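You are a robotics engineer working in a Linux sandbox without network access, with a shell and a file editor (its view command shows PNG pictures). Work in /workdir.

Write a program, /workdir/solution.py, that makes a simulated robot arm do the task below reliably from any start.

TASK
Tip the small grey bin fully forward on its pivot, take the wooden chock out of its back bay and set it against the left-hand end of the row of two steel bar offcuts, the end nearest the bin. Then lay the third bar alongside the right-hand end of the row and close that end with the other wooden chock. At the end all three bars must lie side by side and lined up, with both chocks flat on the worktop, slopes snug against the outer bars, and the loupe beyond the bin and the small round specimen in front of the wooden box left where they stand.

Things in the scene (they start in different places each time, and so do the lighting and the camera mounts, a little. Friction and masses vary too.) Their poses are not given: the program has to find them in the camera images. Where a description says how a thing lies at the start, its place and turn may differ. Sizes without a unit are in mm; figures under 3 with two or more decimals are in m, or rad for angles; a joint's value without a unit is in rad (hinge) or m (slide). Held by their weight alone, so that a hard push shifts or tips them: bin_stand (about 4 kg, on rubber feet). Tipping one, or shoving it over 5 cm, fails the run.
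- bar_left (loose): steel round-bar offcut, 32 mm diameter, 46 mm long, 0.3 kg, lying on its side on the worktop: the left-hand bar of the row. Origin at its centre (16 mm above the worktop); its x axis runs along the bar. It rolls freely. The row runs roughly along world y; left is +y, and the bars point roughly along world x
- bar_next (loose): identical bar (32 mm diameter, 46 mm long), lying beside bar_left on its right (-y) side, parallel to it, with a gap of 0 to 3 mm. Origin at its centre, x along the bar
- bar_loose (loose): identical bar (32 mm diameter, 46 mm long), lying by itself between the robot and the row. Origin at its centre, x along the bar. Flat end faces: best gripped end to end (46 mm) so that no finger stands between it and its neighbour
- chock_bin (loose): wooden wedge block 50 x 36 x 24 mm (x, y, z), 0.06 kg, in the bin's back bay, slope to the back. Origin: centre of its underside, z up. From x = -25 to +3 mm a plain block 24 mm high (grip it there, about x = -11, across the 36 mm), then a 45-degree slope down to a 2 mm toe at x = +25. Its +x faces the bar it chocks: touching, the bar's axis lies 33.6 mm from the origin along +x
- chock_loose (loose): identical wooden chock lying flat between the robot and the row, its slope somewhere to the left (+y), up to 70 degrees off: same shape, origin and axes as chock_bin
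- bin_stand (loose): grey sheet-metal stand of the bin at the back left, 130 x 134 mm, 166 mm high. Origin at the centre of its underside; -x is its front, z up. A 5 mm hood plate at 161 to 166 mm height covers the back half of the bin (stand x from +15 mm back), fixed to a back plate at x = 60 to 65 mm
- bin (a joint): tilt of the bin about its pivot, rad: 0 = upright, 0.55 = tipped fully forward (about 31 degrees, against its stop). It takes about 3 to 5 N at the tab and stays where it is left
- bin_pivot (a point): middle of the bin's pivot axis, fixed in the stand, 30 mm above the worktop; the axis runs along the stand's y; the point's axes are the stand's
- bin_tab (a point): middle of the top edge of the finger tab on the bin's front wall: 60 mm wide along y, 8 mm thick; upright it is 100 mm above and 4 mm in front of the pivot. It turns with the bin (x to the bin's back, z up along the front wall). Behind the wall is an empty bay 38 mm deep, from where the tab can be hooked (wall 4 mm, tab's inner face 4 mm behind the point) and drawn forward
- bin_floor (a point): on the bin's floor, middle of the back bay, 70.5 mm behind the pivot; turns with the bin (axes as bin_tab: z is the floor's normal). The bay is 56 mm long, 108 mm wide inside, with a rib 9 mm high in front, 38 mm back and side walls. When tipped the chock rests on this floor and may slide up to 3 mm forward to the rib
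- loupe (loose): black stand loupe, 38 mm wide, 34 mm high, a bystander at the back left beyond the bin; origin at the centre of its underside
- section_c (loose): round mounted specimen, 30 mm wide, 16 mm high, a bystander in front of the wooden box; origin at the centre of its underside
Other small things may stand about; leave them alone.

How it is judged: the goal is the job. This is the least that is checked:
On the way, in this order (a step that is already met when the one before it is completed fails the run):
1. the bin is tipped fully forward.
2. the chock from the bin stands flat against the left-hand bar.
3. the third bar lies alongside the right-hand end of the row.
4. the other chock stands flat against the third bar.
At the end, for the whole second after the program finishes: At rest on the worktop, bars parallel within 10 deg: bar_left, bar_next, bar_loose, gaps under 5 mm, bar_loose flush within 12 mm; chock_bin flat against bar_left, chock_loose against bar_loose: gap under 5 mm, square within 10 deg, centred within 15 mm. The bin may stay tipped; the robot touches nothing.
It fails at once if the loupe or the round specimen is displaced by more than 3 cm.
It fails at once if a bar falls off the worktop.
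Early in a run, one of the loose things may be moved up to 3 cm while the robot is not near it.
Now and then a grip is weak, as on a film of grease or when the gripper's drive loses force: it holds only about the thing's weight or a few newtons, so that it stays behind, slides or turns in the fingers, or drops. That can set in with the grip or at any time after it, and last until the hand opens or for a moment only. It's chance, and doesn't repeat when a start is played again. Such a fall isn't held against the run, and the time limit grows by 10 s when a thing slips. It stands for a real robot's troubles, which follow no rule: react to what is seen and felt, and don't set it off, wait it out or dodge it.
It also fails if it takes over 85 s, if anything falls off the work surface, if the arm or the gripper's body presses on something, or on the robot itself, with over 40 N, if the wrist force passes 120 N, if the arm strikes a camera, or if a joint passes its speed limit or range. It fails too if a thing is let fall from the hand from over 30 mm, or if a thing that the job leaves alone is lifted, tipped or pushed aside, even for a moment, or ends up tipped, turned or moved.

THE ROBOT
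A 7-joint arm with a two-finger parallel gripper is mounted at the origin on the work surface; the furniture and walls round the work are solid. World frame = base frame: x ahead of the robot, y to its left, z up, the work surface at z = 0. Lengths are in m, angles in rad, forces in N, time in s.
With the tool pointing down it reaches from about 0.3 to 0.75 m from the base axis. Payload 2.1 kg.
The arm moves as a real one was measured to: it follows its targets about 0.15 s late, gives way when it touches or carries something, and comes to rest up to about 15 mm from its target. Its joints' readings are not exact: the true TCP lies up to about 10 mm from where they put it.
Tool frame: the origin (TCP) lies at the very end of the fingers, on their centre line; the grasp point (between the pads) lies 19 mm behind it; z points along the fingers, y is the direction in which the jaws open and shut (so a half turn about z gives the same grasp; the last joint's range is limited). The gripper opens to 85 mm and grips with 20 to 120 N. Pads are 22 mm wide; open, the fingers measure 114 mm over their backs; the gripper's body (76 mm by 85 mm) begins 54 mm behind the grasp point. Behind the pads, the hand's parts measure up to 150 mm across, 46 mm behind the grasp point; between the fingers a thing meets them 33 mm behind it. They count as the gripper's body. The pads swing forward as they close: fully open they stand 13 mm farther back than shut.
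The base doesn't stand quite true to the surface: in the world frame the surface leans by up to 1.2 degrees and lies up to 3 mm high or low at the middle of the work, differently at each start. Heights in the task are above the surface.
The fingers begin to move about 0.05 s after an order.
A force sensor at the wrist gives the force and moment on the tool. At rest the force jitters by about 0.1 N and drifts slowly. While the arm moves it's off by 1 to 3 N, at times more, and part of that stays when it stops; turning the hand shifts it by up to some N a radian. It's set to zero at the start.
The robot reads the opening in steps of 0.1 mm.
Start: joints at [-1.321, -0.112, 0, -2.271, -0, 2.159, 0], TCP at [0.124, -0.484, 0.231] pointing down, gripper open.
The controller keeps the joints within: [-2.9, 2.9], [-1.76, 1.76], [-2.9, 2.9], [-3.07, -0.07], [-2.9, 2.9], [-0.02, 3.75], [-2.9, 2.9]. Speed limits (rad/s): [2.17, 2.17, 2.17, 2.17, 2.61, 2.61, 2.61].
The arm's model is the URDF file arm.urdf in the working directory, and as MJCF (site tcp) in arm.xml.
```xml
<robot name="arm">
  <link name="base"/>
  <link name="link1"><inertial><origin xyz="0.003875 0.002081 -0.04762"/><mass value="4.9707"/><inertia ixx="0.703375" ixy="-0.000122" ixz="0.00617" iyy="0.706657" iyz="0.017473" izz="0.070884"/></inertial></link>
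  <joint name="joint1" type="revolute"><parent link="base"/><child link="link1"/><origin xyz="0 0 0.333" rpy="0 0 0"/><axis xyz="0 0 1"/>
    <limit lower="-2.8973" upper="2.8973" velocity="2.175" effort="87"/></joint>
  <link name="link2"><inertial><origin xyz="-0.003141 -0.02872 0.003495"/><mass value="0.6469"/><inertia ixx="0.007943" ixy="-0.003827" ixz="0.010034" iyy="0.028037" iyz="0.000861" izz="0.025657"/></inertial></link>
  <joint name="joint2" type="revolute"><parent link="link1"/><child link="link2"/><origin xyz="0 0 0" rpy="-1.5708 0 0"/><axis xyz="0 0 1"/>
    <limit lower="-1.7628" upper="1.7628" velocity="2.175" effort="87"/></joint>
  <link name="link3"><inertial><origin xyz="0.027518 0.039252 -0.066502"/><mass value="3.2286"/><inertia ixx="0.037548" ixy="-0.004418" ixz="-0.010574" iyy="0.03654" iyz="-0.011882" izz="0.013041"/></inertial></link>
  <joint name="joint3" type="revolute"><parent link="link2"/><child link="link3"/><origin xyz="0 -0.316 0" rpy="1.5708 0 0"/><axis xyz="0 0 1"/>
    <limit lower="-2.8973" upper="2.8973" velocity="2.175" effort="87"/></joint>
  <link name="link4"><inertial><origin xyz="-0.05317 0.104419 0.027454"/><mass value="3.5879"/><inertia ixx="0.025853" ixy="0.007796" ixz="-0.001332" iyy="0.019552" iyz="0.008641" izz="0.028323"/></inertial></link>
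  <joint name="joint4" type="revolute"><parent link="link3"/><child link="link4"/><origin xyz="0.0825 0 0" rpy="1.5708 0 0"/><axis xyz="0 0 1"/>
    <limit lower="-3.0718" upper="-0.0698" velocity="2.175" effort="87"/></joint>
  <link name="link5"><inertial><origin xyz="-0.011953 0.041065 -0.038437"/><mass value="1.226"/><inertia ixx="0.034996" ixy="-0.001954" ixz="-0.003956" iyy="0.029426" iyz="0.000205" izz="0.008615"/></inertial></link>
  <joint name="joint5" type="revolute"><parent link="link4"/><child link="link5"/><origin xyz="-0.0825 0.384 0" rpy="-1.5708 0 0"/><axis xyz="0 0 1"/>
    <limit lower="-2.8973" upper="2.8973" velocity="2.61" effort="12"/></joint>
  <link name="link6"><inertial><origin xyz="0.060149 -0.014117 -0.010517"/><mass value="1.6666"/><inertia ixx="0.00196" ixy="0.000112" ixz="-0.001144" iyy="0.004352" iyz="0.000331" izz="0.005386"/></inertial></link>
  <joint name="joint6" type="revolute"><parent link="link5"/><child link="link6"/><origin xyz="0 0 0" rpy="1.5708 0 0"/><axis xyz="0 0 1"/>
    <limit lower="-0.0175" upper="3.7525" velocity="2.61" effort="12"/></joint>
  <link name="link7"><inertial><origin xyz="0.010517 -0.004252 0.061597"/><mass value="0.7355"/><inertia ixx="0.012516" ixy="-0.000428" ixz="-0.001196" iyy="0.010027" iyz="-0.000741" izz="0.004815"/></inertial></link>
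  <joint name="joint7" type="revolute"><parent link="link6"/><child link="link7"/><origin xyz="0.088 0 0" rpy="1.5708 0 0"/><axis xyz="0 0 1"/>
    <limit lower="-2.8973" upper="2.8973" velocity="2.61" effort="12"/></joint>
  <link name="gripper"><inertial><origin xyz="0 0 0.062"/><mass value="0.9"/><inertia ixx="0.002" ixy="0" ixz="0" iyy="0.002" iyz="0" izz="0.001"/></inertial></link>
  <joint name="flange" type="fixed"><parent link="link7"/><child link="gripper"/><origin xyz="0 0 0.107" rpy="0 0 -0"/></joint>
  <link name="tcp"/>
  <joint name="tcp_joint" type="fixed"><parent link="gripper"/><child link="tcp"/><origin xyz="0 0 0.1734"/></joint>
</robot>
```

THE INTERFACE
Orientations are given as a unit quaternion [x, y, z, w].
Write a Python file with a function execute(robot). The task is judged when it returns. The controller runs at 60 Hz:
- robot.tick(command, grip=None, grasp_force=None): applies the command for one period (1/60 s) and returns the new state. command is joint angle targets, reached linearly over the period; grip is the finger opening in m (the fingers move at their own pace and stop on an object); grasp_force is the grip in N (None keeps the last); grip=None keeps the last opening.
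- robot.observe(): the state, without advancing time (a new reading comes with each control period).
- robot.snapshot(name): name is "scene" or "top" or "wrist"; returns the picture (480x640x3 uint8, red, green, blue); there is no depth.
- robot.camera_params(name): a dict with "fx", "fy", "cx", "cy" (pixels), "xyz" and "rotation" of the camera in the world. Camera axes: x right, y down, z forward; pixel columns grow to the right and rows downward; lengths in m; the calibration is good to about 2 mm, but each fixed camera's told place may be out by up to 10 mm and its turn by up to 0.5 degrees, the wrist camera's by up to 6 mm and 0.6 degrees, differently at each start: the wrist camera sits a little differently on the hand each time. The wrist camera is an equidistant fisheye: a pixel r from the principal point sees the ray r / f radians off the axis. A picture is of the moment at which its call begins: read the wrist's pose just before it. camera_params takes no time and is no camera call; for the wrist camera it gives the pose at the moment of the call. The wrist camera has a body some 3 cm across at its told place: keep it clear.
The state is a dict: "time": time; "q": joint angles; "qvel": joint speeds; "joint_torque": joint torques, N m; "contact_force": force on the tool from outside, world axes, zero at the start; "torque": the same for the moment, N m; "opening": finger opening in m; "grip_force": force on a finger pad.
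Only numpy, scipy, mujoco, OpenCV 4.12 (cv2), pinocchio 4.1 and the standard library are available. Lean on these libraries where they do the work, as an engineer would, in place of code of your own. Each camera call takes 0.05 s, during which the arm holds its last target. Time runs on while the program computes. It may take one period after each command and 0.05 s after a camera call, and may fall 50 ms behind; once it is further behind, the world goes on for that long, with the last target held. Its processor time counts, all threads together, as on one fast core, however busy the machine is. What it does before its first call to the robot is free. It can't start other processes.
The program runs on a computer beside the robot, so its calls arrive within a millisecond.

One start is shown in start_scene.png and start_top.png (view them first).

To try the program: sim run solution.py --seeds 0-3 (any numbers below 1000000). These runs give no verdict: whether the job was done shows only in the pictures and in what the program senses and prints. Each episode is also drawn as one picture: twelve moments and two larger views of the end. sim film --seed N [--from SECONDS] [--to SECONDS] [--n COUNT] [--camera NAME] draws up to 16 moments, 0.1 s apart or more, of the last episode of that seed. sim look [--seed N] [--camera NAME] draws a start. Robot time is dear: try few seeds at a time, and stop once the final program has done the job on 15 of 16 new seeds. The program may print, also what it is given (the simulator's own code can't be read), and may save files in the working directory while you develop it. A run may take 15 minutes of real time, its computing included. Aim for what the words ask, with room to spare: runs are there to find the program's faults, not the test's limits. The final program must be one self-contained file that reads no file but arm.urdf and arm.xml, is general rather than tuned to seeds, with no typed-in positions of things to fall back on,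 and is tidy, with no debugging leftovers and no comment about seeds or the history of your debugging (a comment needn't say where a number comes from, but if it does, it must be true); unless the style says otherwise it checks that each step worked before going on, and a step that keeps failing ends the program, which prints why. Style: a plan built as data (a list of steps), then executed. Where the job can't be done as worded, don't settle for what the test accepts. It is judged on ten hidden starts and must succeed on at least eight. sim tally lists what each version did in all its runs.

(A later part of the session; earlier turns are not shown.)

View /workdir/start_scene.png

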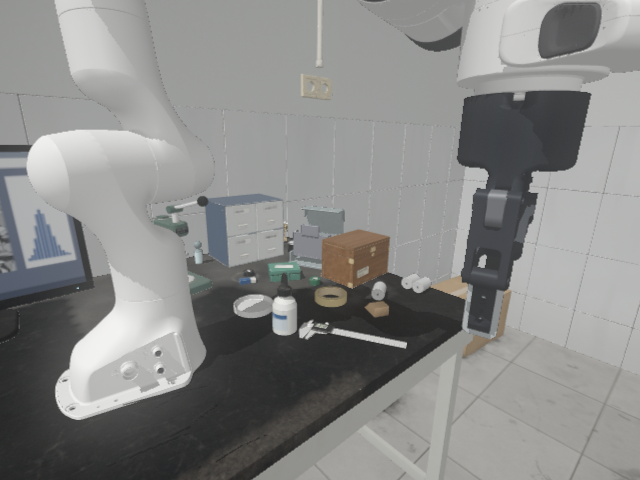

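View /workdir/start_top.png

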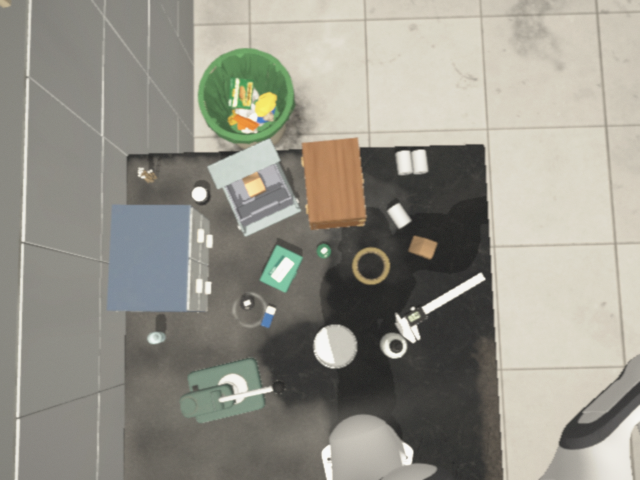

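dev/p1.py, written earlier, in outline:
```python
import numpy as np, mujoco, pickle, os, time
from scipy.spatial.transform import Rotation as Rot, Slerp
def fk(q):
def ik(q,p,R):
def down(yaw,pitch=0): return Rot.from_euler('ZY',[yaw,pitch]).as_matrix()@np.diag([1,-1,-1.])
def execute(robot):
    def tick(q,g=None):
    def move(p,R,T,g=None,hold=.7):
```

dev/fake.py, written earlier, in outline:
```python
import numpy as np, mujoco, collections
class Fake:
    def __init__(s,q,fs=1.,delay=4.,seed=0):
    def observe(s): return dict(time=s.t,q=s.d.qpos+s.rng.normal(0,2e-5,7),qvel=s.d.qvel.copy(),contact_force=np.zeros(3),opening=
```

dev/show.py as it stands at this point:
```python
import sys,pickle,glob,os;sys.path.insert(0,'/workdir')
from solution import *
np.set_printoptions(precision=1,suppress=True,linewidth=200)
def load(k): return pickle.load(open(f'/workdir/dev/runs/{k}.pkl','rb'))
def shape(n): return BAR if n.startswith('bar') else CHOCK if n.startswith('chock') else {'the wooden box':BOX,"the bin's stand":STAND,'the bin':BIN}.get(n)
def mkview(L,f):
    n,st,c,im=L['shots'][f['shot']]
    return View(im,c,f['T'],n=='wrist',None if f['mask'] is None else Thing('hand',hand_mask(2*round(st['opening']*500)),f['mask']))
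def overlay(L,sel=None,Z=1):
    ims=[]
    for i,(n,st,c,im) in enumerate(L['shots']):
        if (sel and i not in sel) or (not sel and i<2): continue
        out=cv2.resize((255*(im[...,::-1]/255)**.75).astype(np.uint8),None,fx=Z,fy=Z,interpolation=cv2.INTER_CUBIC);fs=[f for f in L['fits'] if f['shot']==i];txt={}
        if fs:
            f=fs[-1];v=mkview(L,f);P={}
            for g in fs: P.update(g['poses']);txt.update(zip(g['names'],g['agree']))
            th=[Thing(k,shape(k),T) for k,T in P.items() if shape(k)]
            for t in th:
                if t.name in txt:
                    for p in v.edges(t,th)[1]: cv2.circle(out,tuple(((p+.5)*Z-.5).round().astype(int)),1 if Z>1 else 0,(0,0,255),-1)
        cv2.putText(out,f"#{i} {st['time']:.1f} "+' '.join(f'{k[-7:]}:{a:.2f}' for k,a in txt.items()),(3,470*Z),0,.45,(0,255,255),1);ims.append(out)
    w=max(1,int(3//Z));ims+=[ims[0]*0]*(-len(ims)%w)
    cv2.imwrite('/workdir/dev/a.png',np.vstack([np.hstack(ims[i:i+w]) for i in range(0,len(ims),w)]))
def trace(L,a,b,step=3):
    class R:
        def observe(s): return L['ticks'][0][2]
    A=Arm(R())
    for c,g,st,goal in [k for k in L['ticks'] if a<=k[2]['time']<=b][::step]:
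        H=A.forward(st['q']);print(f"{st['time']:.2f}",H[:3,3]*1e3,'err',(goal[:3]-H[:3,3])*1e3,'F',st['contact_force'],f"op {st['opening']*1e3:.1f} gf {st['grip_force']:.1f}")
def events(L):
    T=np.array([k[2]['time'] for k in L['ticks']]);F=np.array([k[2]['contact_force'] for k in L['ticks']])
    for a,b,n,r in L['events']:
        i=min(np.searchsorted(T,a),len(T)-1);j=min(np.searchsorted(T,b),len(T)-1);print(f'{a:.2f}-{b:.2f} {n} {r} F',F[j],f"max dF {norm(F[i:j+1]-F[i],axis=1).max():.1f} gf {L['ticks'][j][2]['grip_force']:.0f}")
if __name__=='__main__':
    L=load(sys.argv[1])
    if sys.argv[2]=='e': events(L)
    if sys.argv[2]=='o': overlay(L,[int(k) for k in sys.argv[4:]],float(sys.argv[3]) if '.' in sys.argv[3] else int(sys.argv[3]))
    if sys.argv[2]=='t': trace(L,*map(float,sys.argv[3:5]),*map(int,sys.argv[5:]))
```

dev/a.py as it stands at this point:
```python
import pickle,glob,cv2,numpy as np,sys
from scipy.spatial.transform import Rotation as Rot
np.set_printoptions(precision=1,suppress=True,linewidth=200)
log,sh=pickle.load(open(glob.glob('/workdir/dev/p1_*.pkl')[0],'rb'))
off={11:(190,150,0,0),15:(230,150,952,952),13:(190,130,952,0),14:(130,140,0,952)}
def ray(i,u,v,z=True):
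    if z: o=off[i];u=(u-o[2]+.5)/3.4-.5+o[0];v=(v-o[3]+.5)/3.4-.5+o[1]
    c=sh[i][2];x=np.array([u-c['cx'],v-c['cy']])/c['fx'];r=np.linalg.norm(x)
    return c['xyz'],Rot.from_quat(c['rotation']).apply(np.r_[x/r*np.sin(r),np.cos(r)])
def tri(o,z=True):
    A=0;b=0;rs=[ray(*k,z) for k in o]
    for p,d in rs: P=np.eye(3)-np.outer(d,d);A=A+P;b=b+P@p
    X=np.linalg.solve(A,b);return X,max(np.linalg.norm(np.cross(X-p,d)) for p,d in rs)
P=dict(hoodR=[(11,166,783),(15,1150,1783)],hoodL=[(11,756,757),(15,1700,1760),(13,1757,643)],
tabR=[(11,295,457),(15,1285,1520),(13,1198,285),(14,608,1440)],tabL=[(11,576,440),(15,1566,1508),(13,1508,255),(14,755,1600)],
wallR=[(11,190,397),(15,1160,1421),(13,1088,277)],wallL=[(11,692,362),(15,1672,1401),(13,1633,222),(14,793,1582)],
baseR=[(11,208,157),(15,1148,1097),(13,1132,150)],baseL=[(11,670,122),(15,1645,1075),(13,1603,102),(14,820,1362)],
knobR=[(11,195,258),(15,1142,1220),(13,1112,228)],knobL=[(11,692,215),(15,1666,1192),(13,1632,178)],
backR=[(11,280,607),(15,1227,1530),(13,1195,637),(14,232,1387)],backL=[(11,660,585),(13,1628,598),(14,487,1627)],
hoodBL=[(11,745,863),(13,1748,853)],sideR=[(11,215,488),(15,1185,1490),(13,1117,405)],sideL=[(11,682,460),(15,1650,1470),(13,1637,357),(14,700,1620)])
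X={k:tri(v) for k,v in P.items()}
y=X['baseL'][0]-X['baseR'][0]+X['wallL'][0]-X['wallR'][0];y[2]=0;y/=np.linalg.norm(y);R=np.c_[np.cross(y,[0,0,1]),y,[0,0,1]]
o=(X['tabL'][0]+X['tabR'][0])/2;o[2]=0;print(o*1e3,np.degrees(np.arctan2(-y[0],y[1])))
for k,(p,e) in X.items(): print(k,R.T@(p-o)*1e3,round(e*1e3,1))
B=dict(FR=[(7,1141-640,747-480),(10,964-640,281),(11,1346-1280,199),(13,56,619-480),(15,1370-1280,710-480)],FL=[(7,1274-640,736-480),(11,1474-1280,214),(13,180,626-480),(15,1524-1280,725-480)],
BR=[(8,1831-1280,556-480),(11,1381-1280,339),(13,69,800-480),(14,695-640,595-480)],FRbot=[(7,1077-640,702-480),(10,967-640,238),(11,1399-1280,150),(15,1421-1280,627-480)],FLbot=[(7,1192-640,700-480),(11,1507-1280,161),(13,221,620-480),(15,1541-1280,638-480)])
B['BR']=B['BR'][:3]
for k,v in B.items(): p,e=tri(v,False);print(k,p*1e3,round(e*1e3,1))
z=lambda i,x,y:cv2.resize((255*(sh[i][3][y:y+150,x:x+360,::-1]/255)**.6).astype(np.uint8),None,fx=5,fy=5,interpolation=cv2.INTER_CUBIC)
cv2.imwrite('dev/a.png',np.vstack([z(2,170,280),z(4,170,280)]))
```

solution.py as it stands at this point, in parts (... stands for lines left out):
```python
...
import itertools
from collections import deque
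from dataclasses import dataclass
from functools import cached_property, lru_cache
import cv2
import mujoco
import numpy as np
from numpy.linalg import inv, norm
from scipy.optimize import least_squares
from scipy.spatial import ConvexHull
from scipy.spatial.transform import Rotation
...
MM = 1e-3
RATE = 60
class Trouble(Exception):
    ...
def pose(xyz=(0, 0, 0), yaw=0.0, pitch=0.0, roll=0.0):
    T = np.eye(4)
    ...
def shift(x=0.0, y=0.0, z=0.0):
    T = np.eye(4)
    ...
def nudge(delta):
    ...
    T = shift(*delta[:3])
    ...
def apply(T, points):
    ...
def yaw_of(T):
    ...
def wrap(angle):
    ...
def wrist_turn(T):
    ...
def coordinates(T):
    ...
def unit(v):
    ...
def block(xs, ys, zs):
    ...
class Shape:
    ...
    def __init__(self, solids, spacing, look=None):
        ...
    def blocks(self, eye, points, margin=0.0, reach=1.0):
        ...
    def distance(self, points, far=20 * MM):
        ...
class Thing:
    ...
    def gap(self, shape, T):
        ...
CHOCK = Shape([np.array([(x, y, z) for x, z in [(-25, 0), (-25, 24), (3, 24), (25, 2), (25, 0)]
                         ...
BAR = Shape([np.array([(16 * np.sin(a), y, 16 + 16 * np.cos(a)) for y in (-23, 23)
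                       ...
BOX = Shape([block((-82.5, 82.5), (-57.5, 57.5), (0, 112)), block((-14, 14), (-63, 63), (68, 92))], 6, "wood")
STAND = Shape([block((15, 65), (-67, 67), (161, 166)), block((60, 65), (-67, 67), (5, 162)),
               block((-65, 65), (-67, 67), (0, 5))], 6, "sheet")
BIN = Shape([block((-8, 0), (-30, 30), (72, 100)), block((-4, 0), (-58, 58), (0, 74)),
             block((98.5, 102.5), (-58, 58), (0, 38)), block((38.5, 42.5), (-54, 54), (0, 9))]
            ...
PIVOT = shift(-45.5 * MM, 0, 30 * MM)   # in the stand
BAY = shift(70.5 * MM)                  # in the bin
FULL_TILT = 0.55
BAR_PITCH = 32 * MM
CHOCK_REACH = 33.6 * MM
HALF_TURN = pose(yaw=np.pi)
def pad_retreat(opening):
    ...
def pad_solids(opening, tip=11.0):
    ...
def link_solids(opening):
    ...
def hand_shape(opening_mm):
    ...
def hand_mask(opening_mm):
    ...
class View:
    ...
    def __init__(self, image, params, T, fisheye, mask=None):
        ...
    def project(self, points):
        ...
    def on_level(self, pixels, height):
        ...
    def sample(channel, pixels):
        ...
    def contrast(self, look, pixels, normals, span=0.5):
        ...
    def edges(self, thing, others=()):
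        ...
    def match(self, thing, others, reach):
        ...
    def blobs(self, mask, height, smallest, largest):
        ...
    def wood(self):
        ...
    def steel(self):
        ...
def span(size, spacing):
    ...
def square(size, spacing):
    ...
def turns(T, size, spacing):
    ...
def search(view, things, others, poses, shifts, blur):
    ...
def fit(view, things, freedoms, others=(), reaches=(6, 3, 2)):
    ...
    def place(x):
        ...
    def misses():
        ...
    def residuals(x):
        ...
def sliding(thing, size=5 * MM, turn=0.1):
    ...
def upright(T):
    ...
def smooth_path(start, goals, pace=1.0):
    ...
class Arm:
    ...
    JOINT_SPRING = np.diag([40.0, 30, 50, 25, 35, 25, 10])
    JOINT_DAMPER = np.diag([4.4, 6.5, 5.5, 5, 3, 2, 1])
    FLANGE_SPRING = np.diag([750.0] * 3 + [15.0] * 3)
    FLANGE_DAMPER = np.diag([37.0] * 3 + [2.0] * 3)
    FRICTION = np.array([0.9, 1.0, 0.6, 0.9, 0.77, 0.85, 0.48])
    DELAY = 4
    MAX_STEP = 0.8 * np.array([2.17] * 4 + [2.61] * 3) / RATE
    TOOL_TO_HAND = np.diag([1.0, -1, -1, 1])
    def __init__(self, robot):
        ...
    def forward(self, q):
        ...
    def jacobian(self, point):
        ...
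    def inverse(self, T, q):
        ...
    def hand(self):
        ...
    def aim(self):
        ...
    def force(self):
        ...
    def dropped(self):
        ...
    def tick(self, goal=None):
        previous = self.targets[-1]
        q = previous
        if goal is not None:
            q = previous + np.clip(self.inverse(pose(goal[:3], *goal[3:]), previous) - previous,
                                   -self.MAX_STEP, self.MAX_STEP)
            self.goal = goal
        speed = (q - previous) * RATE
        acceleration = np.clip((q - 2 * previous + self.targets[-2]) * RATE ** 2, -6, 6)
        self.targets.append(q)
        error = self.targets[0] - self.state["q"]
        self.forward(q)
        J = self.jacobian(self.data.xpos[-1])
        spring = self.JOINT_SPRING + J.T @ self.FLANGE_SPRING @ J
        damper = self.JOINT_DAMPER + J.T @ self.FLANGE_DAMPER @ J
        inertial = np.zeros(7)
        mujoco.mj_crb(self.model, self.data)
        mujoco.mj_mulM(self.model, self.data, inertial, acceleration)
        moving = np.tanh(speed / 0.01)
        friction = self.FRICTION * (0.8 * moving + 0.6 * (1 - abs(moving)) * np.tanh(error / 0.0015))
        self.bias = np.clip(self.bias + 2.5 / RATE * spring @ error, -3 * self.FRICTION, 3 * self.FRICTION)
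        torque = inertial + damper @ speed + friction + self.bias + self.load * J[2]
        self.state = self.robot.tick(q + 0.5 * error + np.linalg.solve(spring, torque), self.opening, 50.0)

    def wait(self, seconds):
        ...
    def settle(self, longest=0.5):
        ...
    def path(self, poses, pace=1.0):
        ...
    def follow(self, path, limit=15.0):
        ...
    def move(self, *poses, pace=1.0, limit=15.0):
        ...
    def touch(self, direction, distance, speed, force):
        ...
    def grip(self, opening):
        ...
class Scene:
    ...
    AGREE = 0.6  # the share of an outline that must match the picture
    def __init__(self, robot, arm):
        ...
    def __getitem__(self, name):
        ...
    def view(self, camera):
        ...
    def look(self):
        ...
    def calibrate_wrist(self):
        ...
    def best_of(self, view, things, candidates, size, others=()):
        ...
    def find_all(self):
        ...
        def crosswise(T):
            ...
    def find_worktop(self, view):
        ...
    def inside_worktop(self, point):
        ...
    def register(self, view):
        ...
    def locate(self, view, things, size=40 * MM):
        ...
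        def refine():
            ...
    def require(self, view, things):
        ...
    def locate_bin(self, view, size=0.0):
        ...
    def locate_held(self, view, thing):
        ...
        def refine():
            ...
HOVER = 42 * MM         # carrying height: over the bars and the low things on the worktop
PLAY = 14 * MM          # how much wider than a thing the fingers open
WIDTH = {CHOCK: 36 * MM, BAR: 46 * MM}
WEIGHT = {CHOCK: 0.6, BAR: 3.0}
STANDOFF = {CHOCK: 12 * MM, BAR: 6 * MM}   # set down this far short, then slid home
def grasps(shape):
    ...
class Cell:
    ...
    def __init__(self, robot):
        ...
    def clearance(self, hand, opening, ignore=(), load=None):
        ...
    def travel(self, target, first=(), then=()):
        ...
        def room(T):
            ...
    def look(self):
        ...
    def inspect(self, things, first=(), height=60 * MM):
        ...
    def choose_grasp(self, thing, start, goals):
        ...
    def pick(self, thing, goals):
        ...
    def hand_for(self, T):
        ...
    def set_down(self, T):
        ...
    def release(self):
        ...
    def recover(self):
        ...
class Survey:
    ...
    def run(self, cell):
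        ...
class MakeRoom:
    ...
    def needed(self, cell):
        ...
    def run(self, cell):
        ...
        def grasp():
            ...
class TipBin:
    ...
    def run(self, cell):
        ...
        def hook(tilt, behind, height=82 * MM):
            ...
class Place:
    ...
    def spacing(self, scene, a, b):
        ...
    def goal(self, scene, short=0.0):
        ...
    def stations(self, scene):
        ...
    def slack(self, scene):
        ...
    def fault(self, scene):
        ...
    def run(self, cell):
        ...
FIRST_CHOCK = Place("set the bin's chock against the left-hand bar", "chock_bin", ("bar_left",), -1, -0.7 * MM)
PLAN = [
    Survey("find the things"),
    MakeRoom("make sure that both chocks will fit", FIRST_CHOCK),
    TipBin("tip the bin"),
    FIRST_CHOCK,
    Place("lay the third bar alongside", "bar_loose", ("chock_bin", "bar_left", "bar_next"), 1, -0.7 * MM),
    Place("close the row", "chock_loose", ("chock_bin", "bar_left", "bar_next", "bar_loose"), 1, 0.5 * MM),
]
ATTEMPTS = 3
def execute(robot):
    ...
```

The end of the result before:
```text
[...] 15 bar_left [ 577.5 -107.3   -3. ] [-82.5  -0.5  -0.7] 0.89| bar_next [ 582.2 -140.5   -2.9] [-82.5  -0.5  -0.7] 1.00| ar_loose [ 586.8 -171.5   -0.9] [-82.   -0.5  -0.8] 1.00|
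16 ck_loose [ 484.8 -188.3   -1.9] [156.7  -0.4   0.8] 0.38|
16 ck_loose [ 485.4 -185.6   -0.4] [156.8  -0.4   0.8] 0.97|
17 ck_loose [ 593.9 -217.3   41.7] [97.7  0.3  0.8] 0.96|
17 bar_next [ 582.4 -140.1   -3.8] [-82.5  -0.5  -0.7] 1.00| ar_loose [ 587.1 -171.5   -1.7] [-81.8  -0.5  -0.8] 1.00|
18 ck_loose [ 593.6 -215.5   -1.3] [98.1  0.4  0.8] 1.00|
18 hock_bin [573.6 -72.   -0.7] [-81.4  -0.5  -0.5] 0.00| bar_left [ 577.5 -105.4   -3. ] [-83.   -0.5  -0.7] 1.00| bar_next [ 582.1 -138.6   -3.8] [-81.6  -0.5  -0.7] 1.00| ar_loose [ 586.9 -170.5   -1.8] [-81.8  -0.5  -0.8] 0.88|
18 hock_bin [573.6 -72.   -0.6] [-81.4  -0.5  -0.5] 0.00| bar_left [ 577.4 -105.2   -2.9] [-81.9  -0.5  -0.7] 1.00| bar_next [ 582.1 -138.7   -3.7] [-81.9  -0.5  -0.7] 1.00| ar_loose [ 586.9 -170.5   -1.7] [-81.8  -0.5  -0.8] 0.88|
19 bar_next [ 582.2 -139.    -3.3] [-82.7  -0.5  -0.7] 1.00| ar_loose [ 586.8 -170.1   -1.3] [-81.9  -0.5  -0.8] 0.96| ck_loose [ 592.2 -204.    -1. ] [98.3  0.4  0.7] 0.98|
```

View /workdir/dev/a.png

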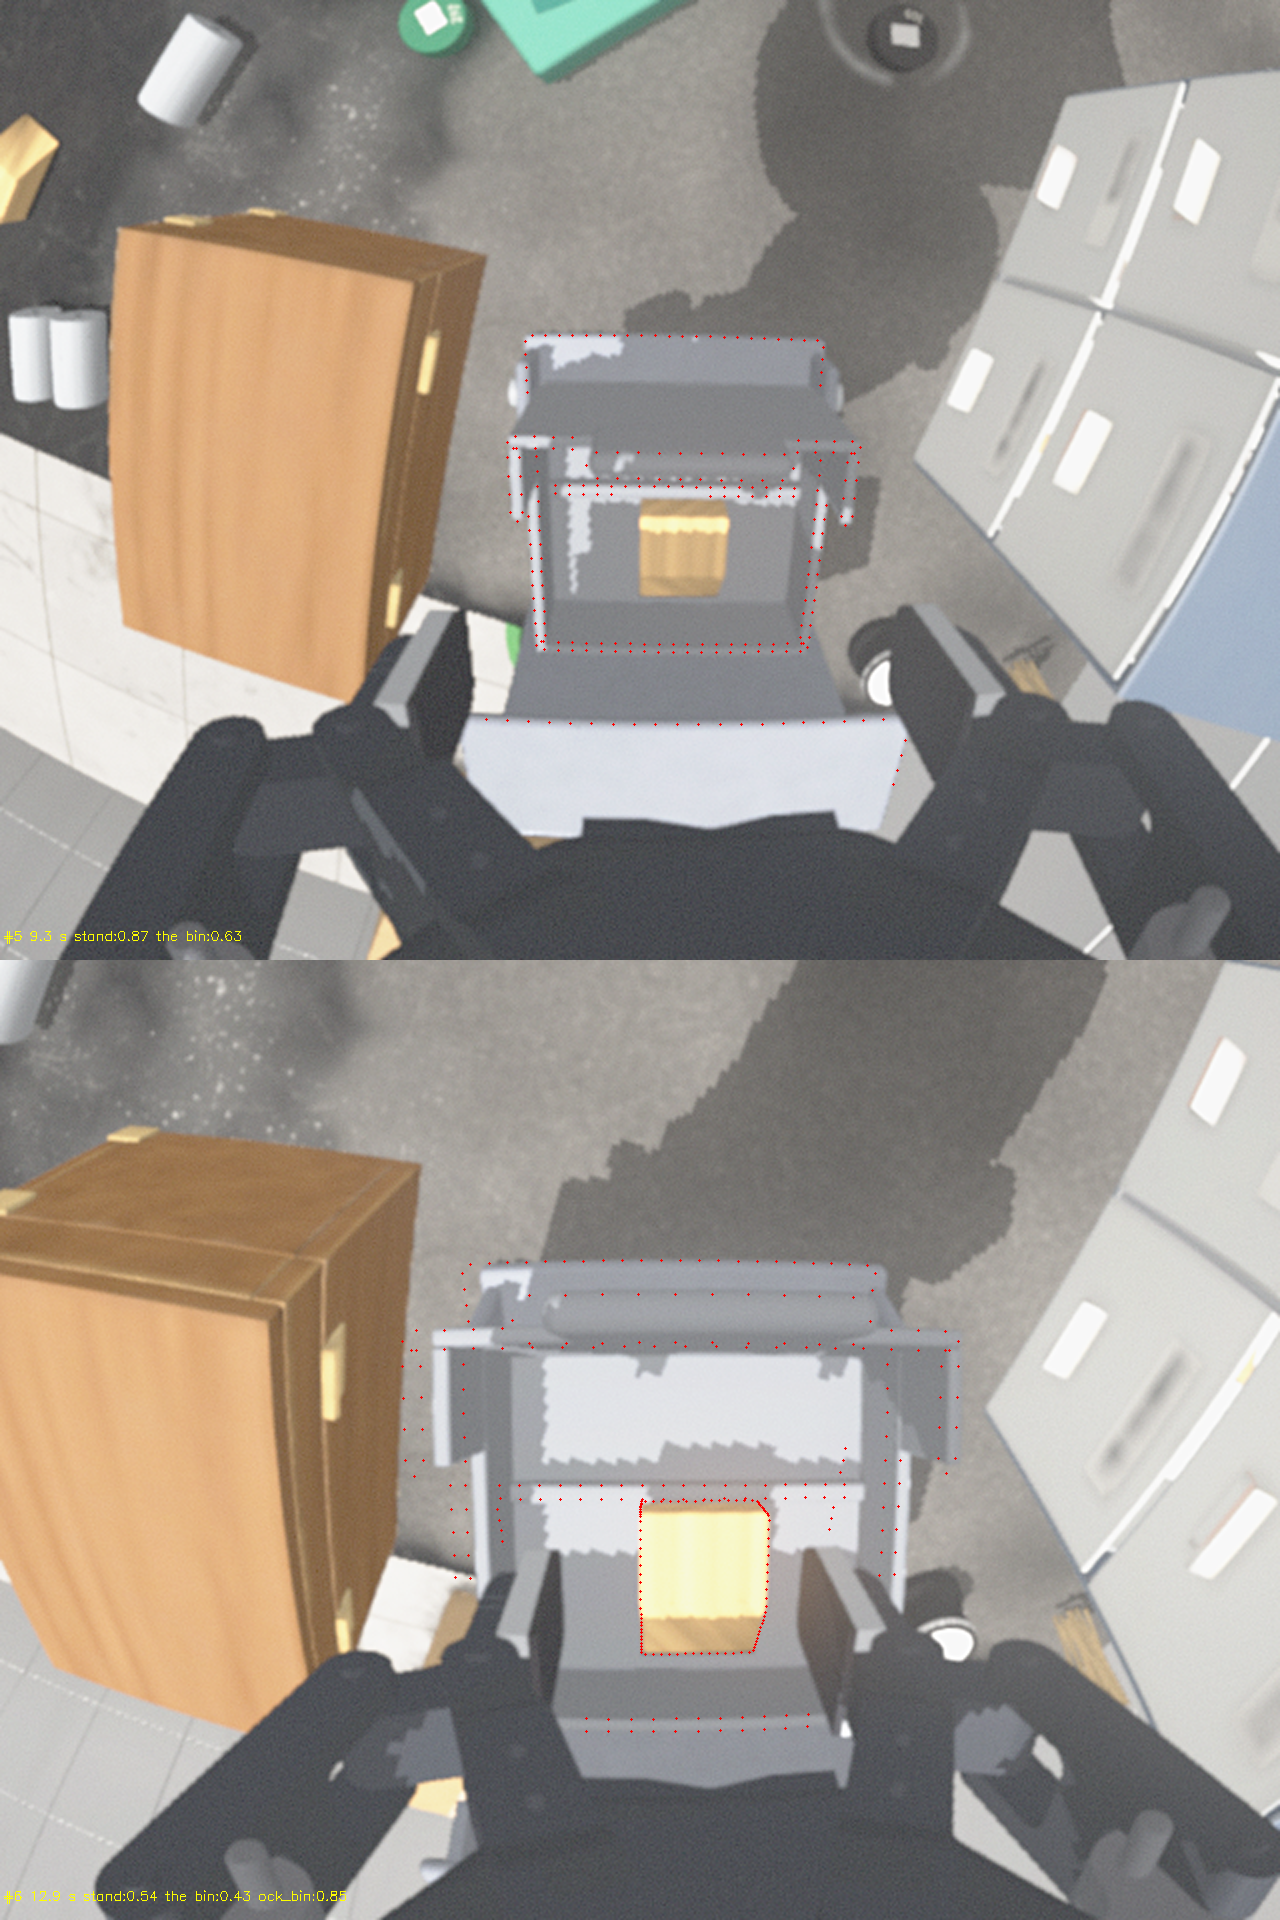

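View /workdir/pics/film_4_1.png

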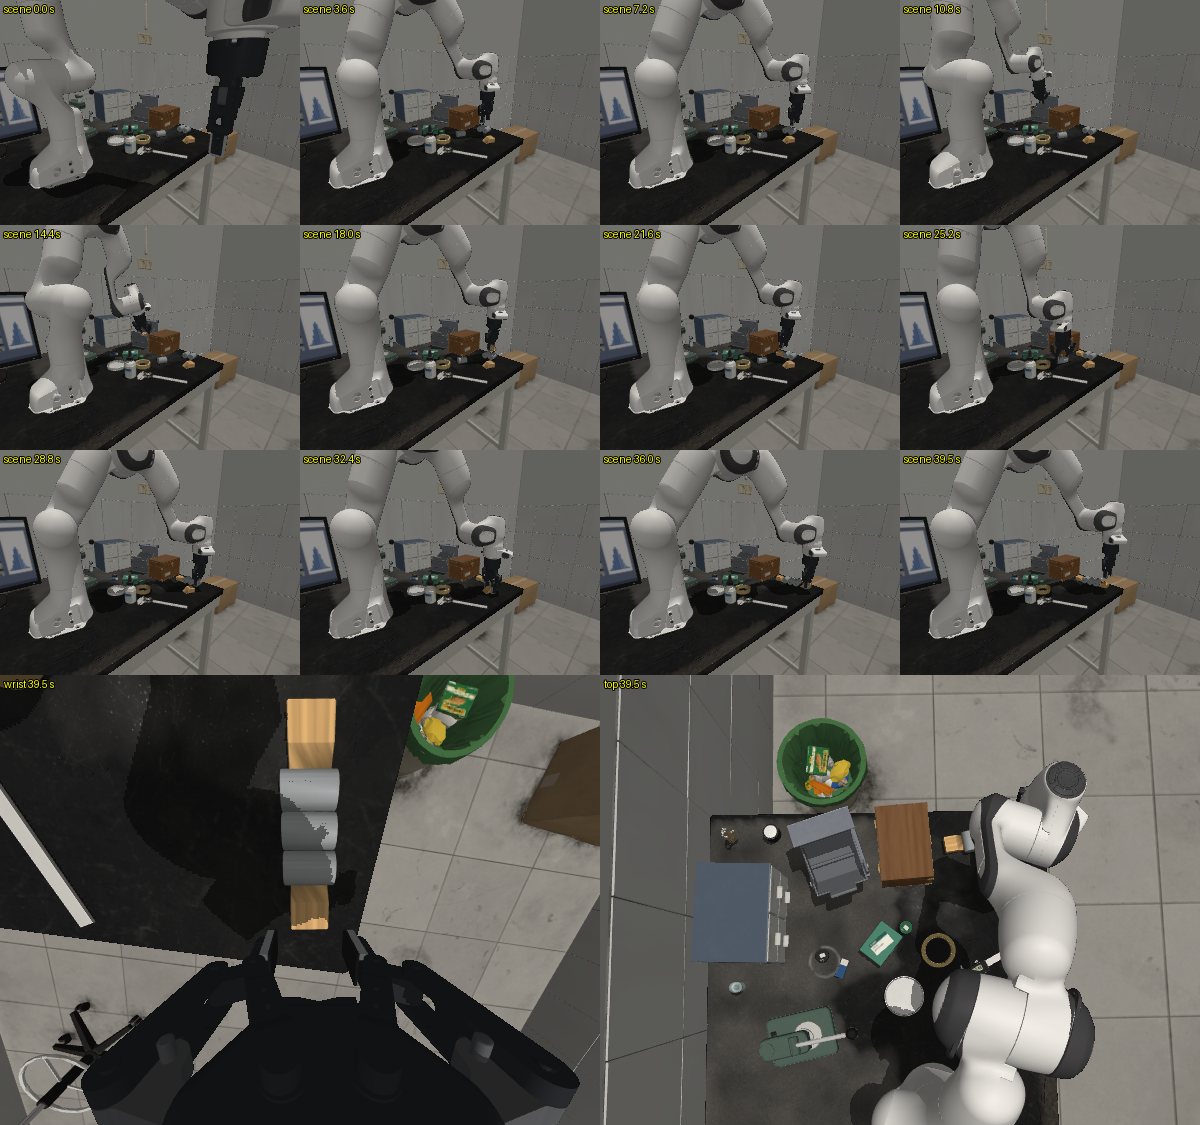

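```bash
cd /workdir; cat > dev/ident2.py <<'E'
import pickle,glob,numpy as np,sys,mujoco
sys.path.insert(0,'dev')
from p1 import fk,m,d
from scipy.signal import savgol_filter as sg
np.set_printoptions(precision=2,suppress=True,linewidth=200)
for k in sys.argv[1:]:
  log=pickle.load(open(f'dev/runs/{k}.pkl','rb'))['ticks']
  t=np.array([l[2]['time'] for l in log]);c=np.array([l[0] for l in log]);q=np.array([l[2]['q'] for l in log]);v=np.array([l[2]['qvel'] for l in log]);op=np.array([l[2]['grip_force'] for l in log])
  a=sg(v,5,2,deriv=1,delta=1/60,axis=0)
  gap=np.convolve(np.r_[0,np.diff(t)>.02],np.ones(13),'same')>0
  Js=[];Ma=[]
  for i in range(len(t)):
    d.qpos[:]=q[i];d.qvel[:]=0;mujoco.mj_forward(m,d);g=d.qfrc_bias.copy()
    d.qvel[:]=v[i];mujoco.mj_forward(m,d);r=np.zeros(7);mujoco.mj_mulM(m,d,r,a[i]);Ma.append(r+d.qfrc_bias-g)
    J=np.zeros((6,7));mujoco.mj_jac(m,d,J[:3],J[3:],d.xpos[-1],m.nbody-1);Js.append(J)
  for dl in (3.5,4,4.5,5,5.5):
    e=np.array([np.interp(np.arange(len(t))-dl,np.arange(len(t)),c[:,j]) for j in range(7)]).T-q
    A=[];b=[]
    for i in range(len(t)):
        if gap[i] or op[i]>.2: continue
        J=Js[i];K=np.diag([40,30,50,25,35,25,10.])+J.T@np.diag([750]*3+[15]*3)@J;D=np.diag([4,6,5,5,3,2,1.])+J.T@np.diag([37]*3+[2]*3)@J
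        r=K@e[i]-D@v[i]
        for j in range(7):
            if abs(v[i,j])>.03:
                o=np.eye(7)[j];A.append(np.r_[Ma[i][j],o*v[i,j],o*np.sign(v[i,j]),o]);b.append(r[j])
    A=np.array(A);b=np.array(b);x=np.linalg.lstsq(A,b,rcond=None)[0]
    print(dl,np.std(A@x-b).round(3),x[:1],x[1:8],x[8:15],x[15:])
E
python3 dev/ident2.py 18114539
cat > dev/servo2.py <<'E'
import sys;sys.path.insert(0,'dev');sys.path.insert(0,'.')
import numpy as np,types,itertools
from fake import Fake
src=open('solution.py').read()
def job(k):
    G,ki,ff,fe,dl,pace=k
    s=src.replace('q + 0.5 * error',f'q + {G} * error').replace('2.5 / RATE',f'{ki} / RATE').replace('0.8 * moving + 0.6 *',f'{ff} * moving + {fe} *').replace('DELAY = 4',f'DELAY = {dl}')
    S=types.ModuleType('S');sys.modules['S']=S;exec(s,S.__dict__);out=[]
    for fs,delay in ((.75,4.5),(1,4.5),(1.25,4.5),(1,5.5)):
        f=Fake(np.array([-.2,.3,0,-2.1,0,2.4,1.3]),fs,delay);A=S.Arm(f);A.move(S.pose((.45,-.05,.05),-1.9));A.settle();r=[]
        for T,p in [(S.pose((.45,-.05,.005),-1.9),pace),(S.pose((.58,-.15,.045),-1.5),1),(S.pose((.58,-.15,.005),-1.5),pace),(S.pose((.58,-.14,.005),-1.5),.2)]:
            E=[]
            for g in A.path([T],p): A.tick(g);E.append(A.hand[:3,3]-T[:3,3])
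            for i in range(18): A.tick();E.append(A.hand[:3,3]-T[:3,3])
            E=np.array(E)*1e3;r+=[-E[:,2].min()]*(p==pace)+[np.linalg.norm(E[-1])]
        out.append(r)
    return k,np.abs(out).max(0).round(1),np.abs(out).mean().round(2)
from multiprocessing import Pool
ks=[(G,ki,ff,fe,dl,p) for G in (.5,) for ki in (1.2,2.5) for ff in (.8,1) for fe in (.6,.8) for dl in (4,5) for p in (.8,.5)]
for r in Pool(4).map(job,ks): print(*r)
E
OMP_NUM_THREADS=1 python3 dev/servo2.py
python3 - <<'E'
import sys;sys.path.insert(0,'/workdir/dev')
from show import *
L=load(18114539)
for i,u,v in [(9,320,100),(2,520,60),(3,320,40),(3,320,85),(2,290,270),(7,340,275),(8,340,330),(8,340,290),(13,340,30),(10,330,130),(10,340,230),(10,200,300),(5,340,280),(5,150,230),(11,110,300)]:
    c=L['shots'][i][3][v-3:v+4,u-3:u+4].reshape(-1,3).astype(float);f=c@[-.75,1.75,-1];print(i,c.mean(0),f.mean().round(),f.std().round())
E
```

```text
3.5 0.337 [1.14] [ 2.98  1.04 -2.22  0.96  0.41  0.1   0.21] [0.82 1.45 0.19 0.95 0.79 0.85 0.49] [ 0.24 -1.28  0.19  0.66  0.15  0.14  0.02]
4 0.173 [1.08] [  1.24   0.74 -24.98   0.44   0.26   0.06   0.02] [0.84 1.34 0.69 0.93 0.76 0.88 0.5 ] [ 0.14 -1.29  0.69  0.68  0.19  0.12  0.05]
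4.5 0.17 [1.] [-0.54  0.39 -7.19 -0.1   0.06 -0.   -0.17] [0.86 1.23 0.53 0.9  0.75 0.91 0.51] [ 0.05 -1.3   0.53  0.7   0.23  0.11  0.08]
5 0.337 [0.93] [-2.32  0.05 10.6  -0.65 -0.15 -0.06 -0.36] [0.88 1.13 0.38 0.88 0.73 0.94 0.52] [-0.04 -1.31  0.38  0.72  0.26  0.09  0.12]
5.5 0.518 [0.85] [-4.12 -0.34 22.68 -1.21 -0.4  -0.13 -0.56] [0.89 1.02 0.27 0.85 0.72 0.97 0.53] [-0.12 -1.32  0.27  0.74  0.29  0.08  0.15]
(0.5, 1.2, 0.8, 0.6, 4, 0.8) [3.7 2.2 2.  3.6 2.4 0.9] 1.51
(0.5, 1.2, 0.8, 0.6, 4, 0.5) [1.1 1.9 2.2 0.4 0.9 1.5] 0.72
(0.5, 1.2, 0.8, 0.6, 5, 0.8) [1.6 1.5 1.4 1.8 1.4 1.2] 0.92
(0.5, 1.2, 0.8, 0.6, 5, 0.5) [1.4 2.1 1.3 0.7 1.6 1.1] 0.89
(0.5, 1.2, 0.8, 0.8, 4, 0.8) [3.7 1.7 1.4 3.6 2.5 0.7] 1.48
(0.5, 1.2, 0.8, 0.8, 4, 0.5) [0.7 1.7 1.5 0.3 0.7 1. ] 0.62
(0.5, 1.2, 0.8, 0.8, 5, 0.8) [1.5 1.7 1.3 1.8 1.3 0.9] 0.88
(0.5, 1.2, 0.8, 0.8, 5, 0.5) [0.9 1.6 1.5 0.5 1.4 1.1] 0.67
(0.5, 1.2, 1, 0.6, 4, 0.8) [4.5 2.2 1.4 4.  2.9 0.9] 1.66
(0.5, 1.2, 1, 0.6, 4, 0.5) [1.  1.  1.4 0.5 0.8 1.3] 0.63
(0.5, 1.2, 1, 0.6, 5, 0.8) [2.3 2.1 1.2 2.2 1.8 0.9] 1.03
(0.5, 1.2, 1, 0.6, 5, 0.5) [1.5 1.8 1.2 0.6 1.1 1.2] 0.76
(0.5, 1.2, 1, 0.8, 4, 0.8) [4.3 2.  1.3 4.  2.6 0.6] 1.62
(0.5, 1.2, 1, 0.8, 4, 0.5) [1.  0.9 1.3 0.3 1.  0.9] 0.54
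(0.5, 1.2, 1, 0.8, 5, 0.8) [2.3 1.5 0.9 2.2 1.8 0.7] 0.95
(0.5, 1.2, 1, 0.8, 5, 0.5) [1.1 1.3 0.9 0.6 1.2 1. ] 0.62
(0.5, 2.5, 0.8, 0.6, 4, 0.8) [5.4 2.9 2.2 4.6 2.9 0.4] 1.91
(0.5, 2.5, 0.8, 0.6, 4, 0.5) [1.8 1.2 2.2 0.6 0.9 0.7] 0.68
(0.5, 2.5, 0.8, 0.6, 5, 0.8) [2.7 2.2 1.8 2.  1.3 0.4] 0.97
(0.5, 2.5, 0.8, 0.6, 5, 0.5) [0.7 1.6 1.7 0.7 1.1 1.2] 0.73
(0.5, 2.5, 0.8, 0.8, 4, 0.8) [5.  2.1 2.1 4.8 2.7 0.2] 1.83
(0.5, 2.5, 0.8, 0.8, 4, 0.5) [1.9 1.3 1.7 0.6 0.6 0.4] 0.57
(0.5, 2.5, 0.8, 0.8, 5, 0.8) [2.6 1.9 1.2 2.2 1.7 0.4] 0.94
(0.5, 2.5, 0.8, 0.8, 5, 0.5) [0.3 1.4 1.1 0.6 0.9 1.2] 0.53
(0.5, 2.5, 1, 0.6, 4, 0.8) [5.8 2.6 2.1 4.9 2.9 0.4] 2.0
(0.5, 2.5, 1, 0.6, 4, 0.5) [1.9 1.4 1.6 0.5 0.7 0.8] 0.61
(0.5, 2.5, 1, 0.6, 5, 0.8) [3.4 2.1 1.9 2.5 1.9 0.6] 1.2
(0.5, 2.5, 1, 0.6, 5, 0.5) [1.  1.3 1.6 0.8 0.9 1.1] 0.79
(0.5, 2.5, 1, 0.8, 4, 0.8) [5.5 2.5 1.8 4.9 2.9 0.2] 1.99
(0.5, 2.5, 1, 0.8, 4, 0.5) [1.9 0.9 1.7 0.7 0.8 0.7] 0.6
(0.5, 2.5, 1, 0.8, 5, 0.8) [3.1 1.9 1.4 2.7 2.1 0.5] 1.14
(0.5, 2.5, 1, 0.8, 5, 0.5) [0.5 1.2 1.6 0.8 0.9 1. ] 0.64
9 [207.7 145.9  92.9] 7.0 3.0
2 [202.2 143.4  93.1] 6.0 3.0
3 [203.5 143.8  92.9] 6.0 3.0
3 [113.5  80.   48.5] 6.0 3.0
2 [247.  244.5 180. ] 63.0 4.0
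7 [247.  244.8 182.1] 61.0 3.0
8 [202.6 160.5 103.7] 25.0 3.0
8 [202.3 160.3 104.3] 25.0 3.0
13 [247.  240.1 164.4] 71.0 2.0
10 [210.7 166.6 107.6] 26.0 3.0
10 [154.2 156.6 158.5] -0.0 3.0
10 [152.8 122.   82.3] 17.0 4.0
5 [207.  164.  108.8] 23.0 3.0
5 [214.4 153.4 101.1] 7.0 3.0
11 [137.1 119.4  92.6] 14.0 3.0
```

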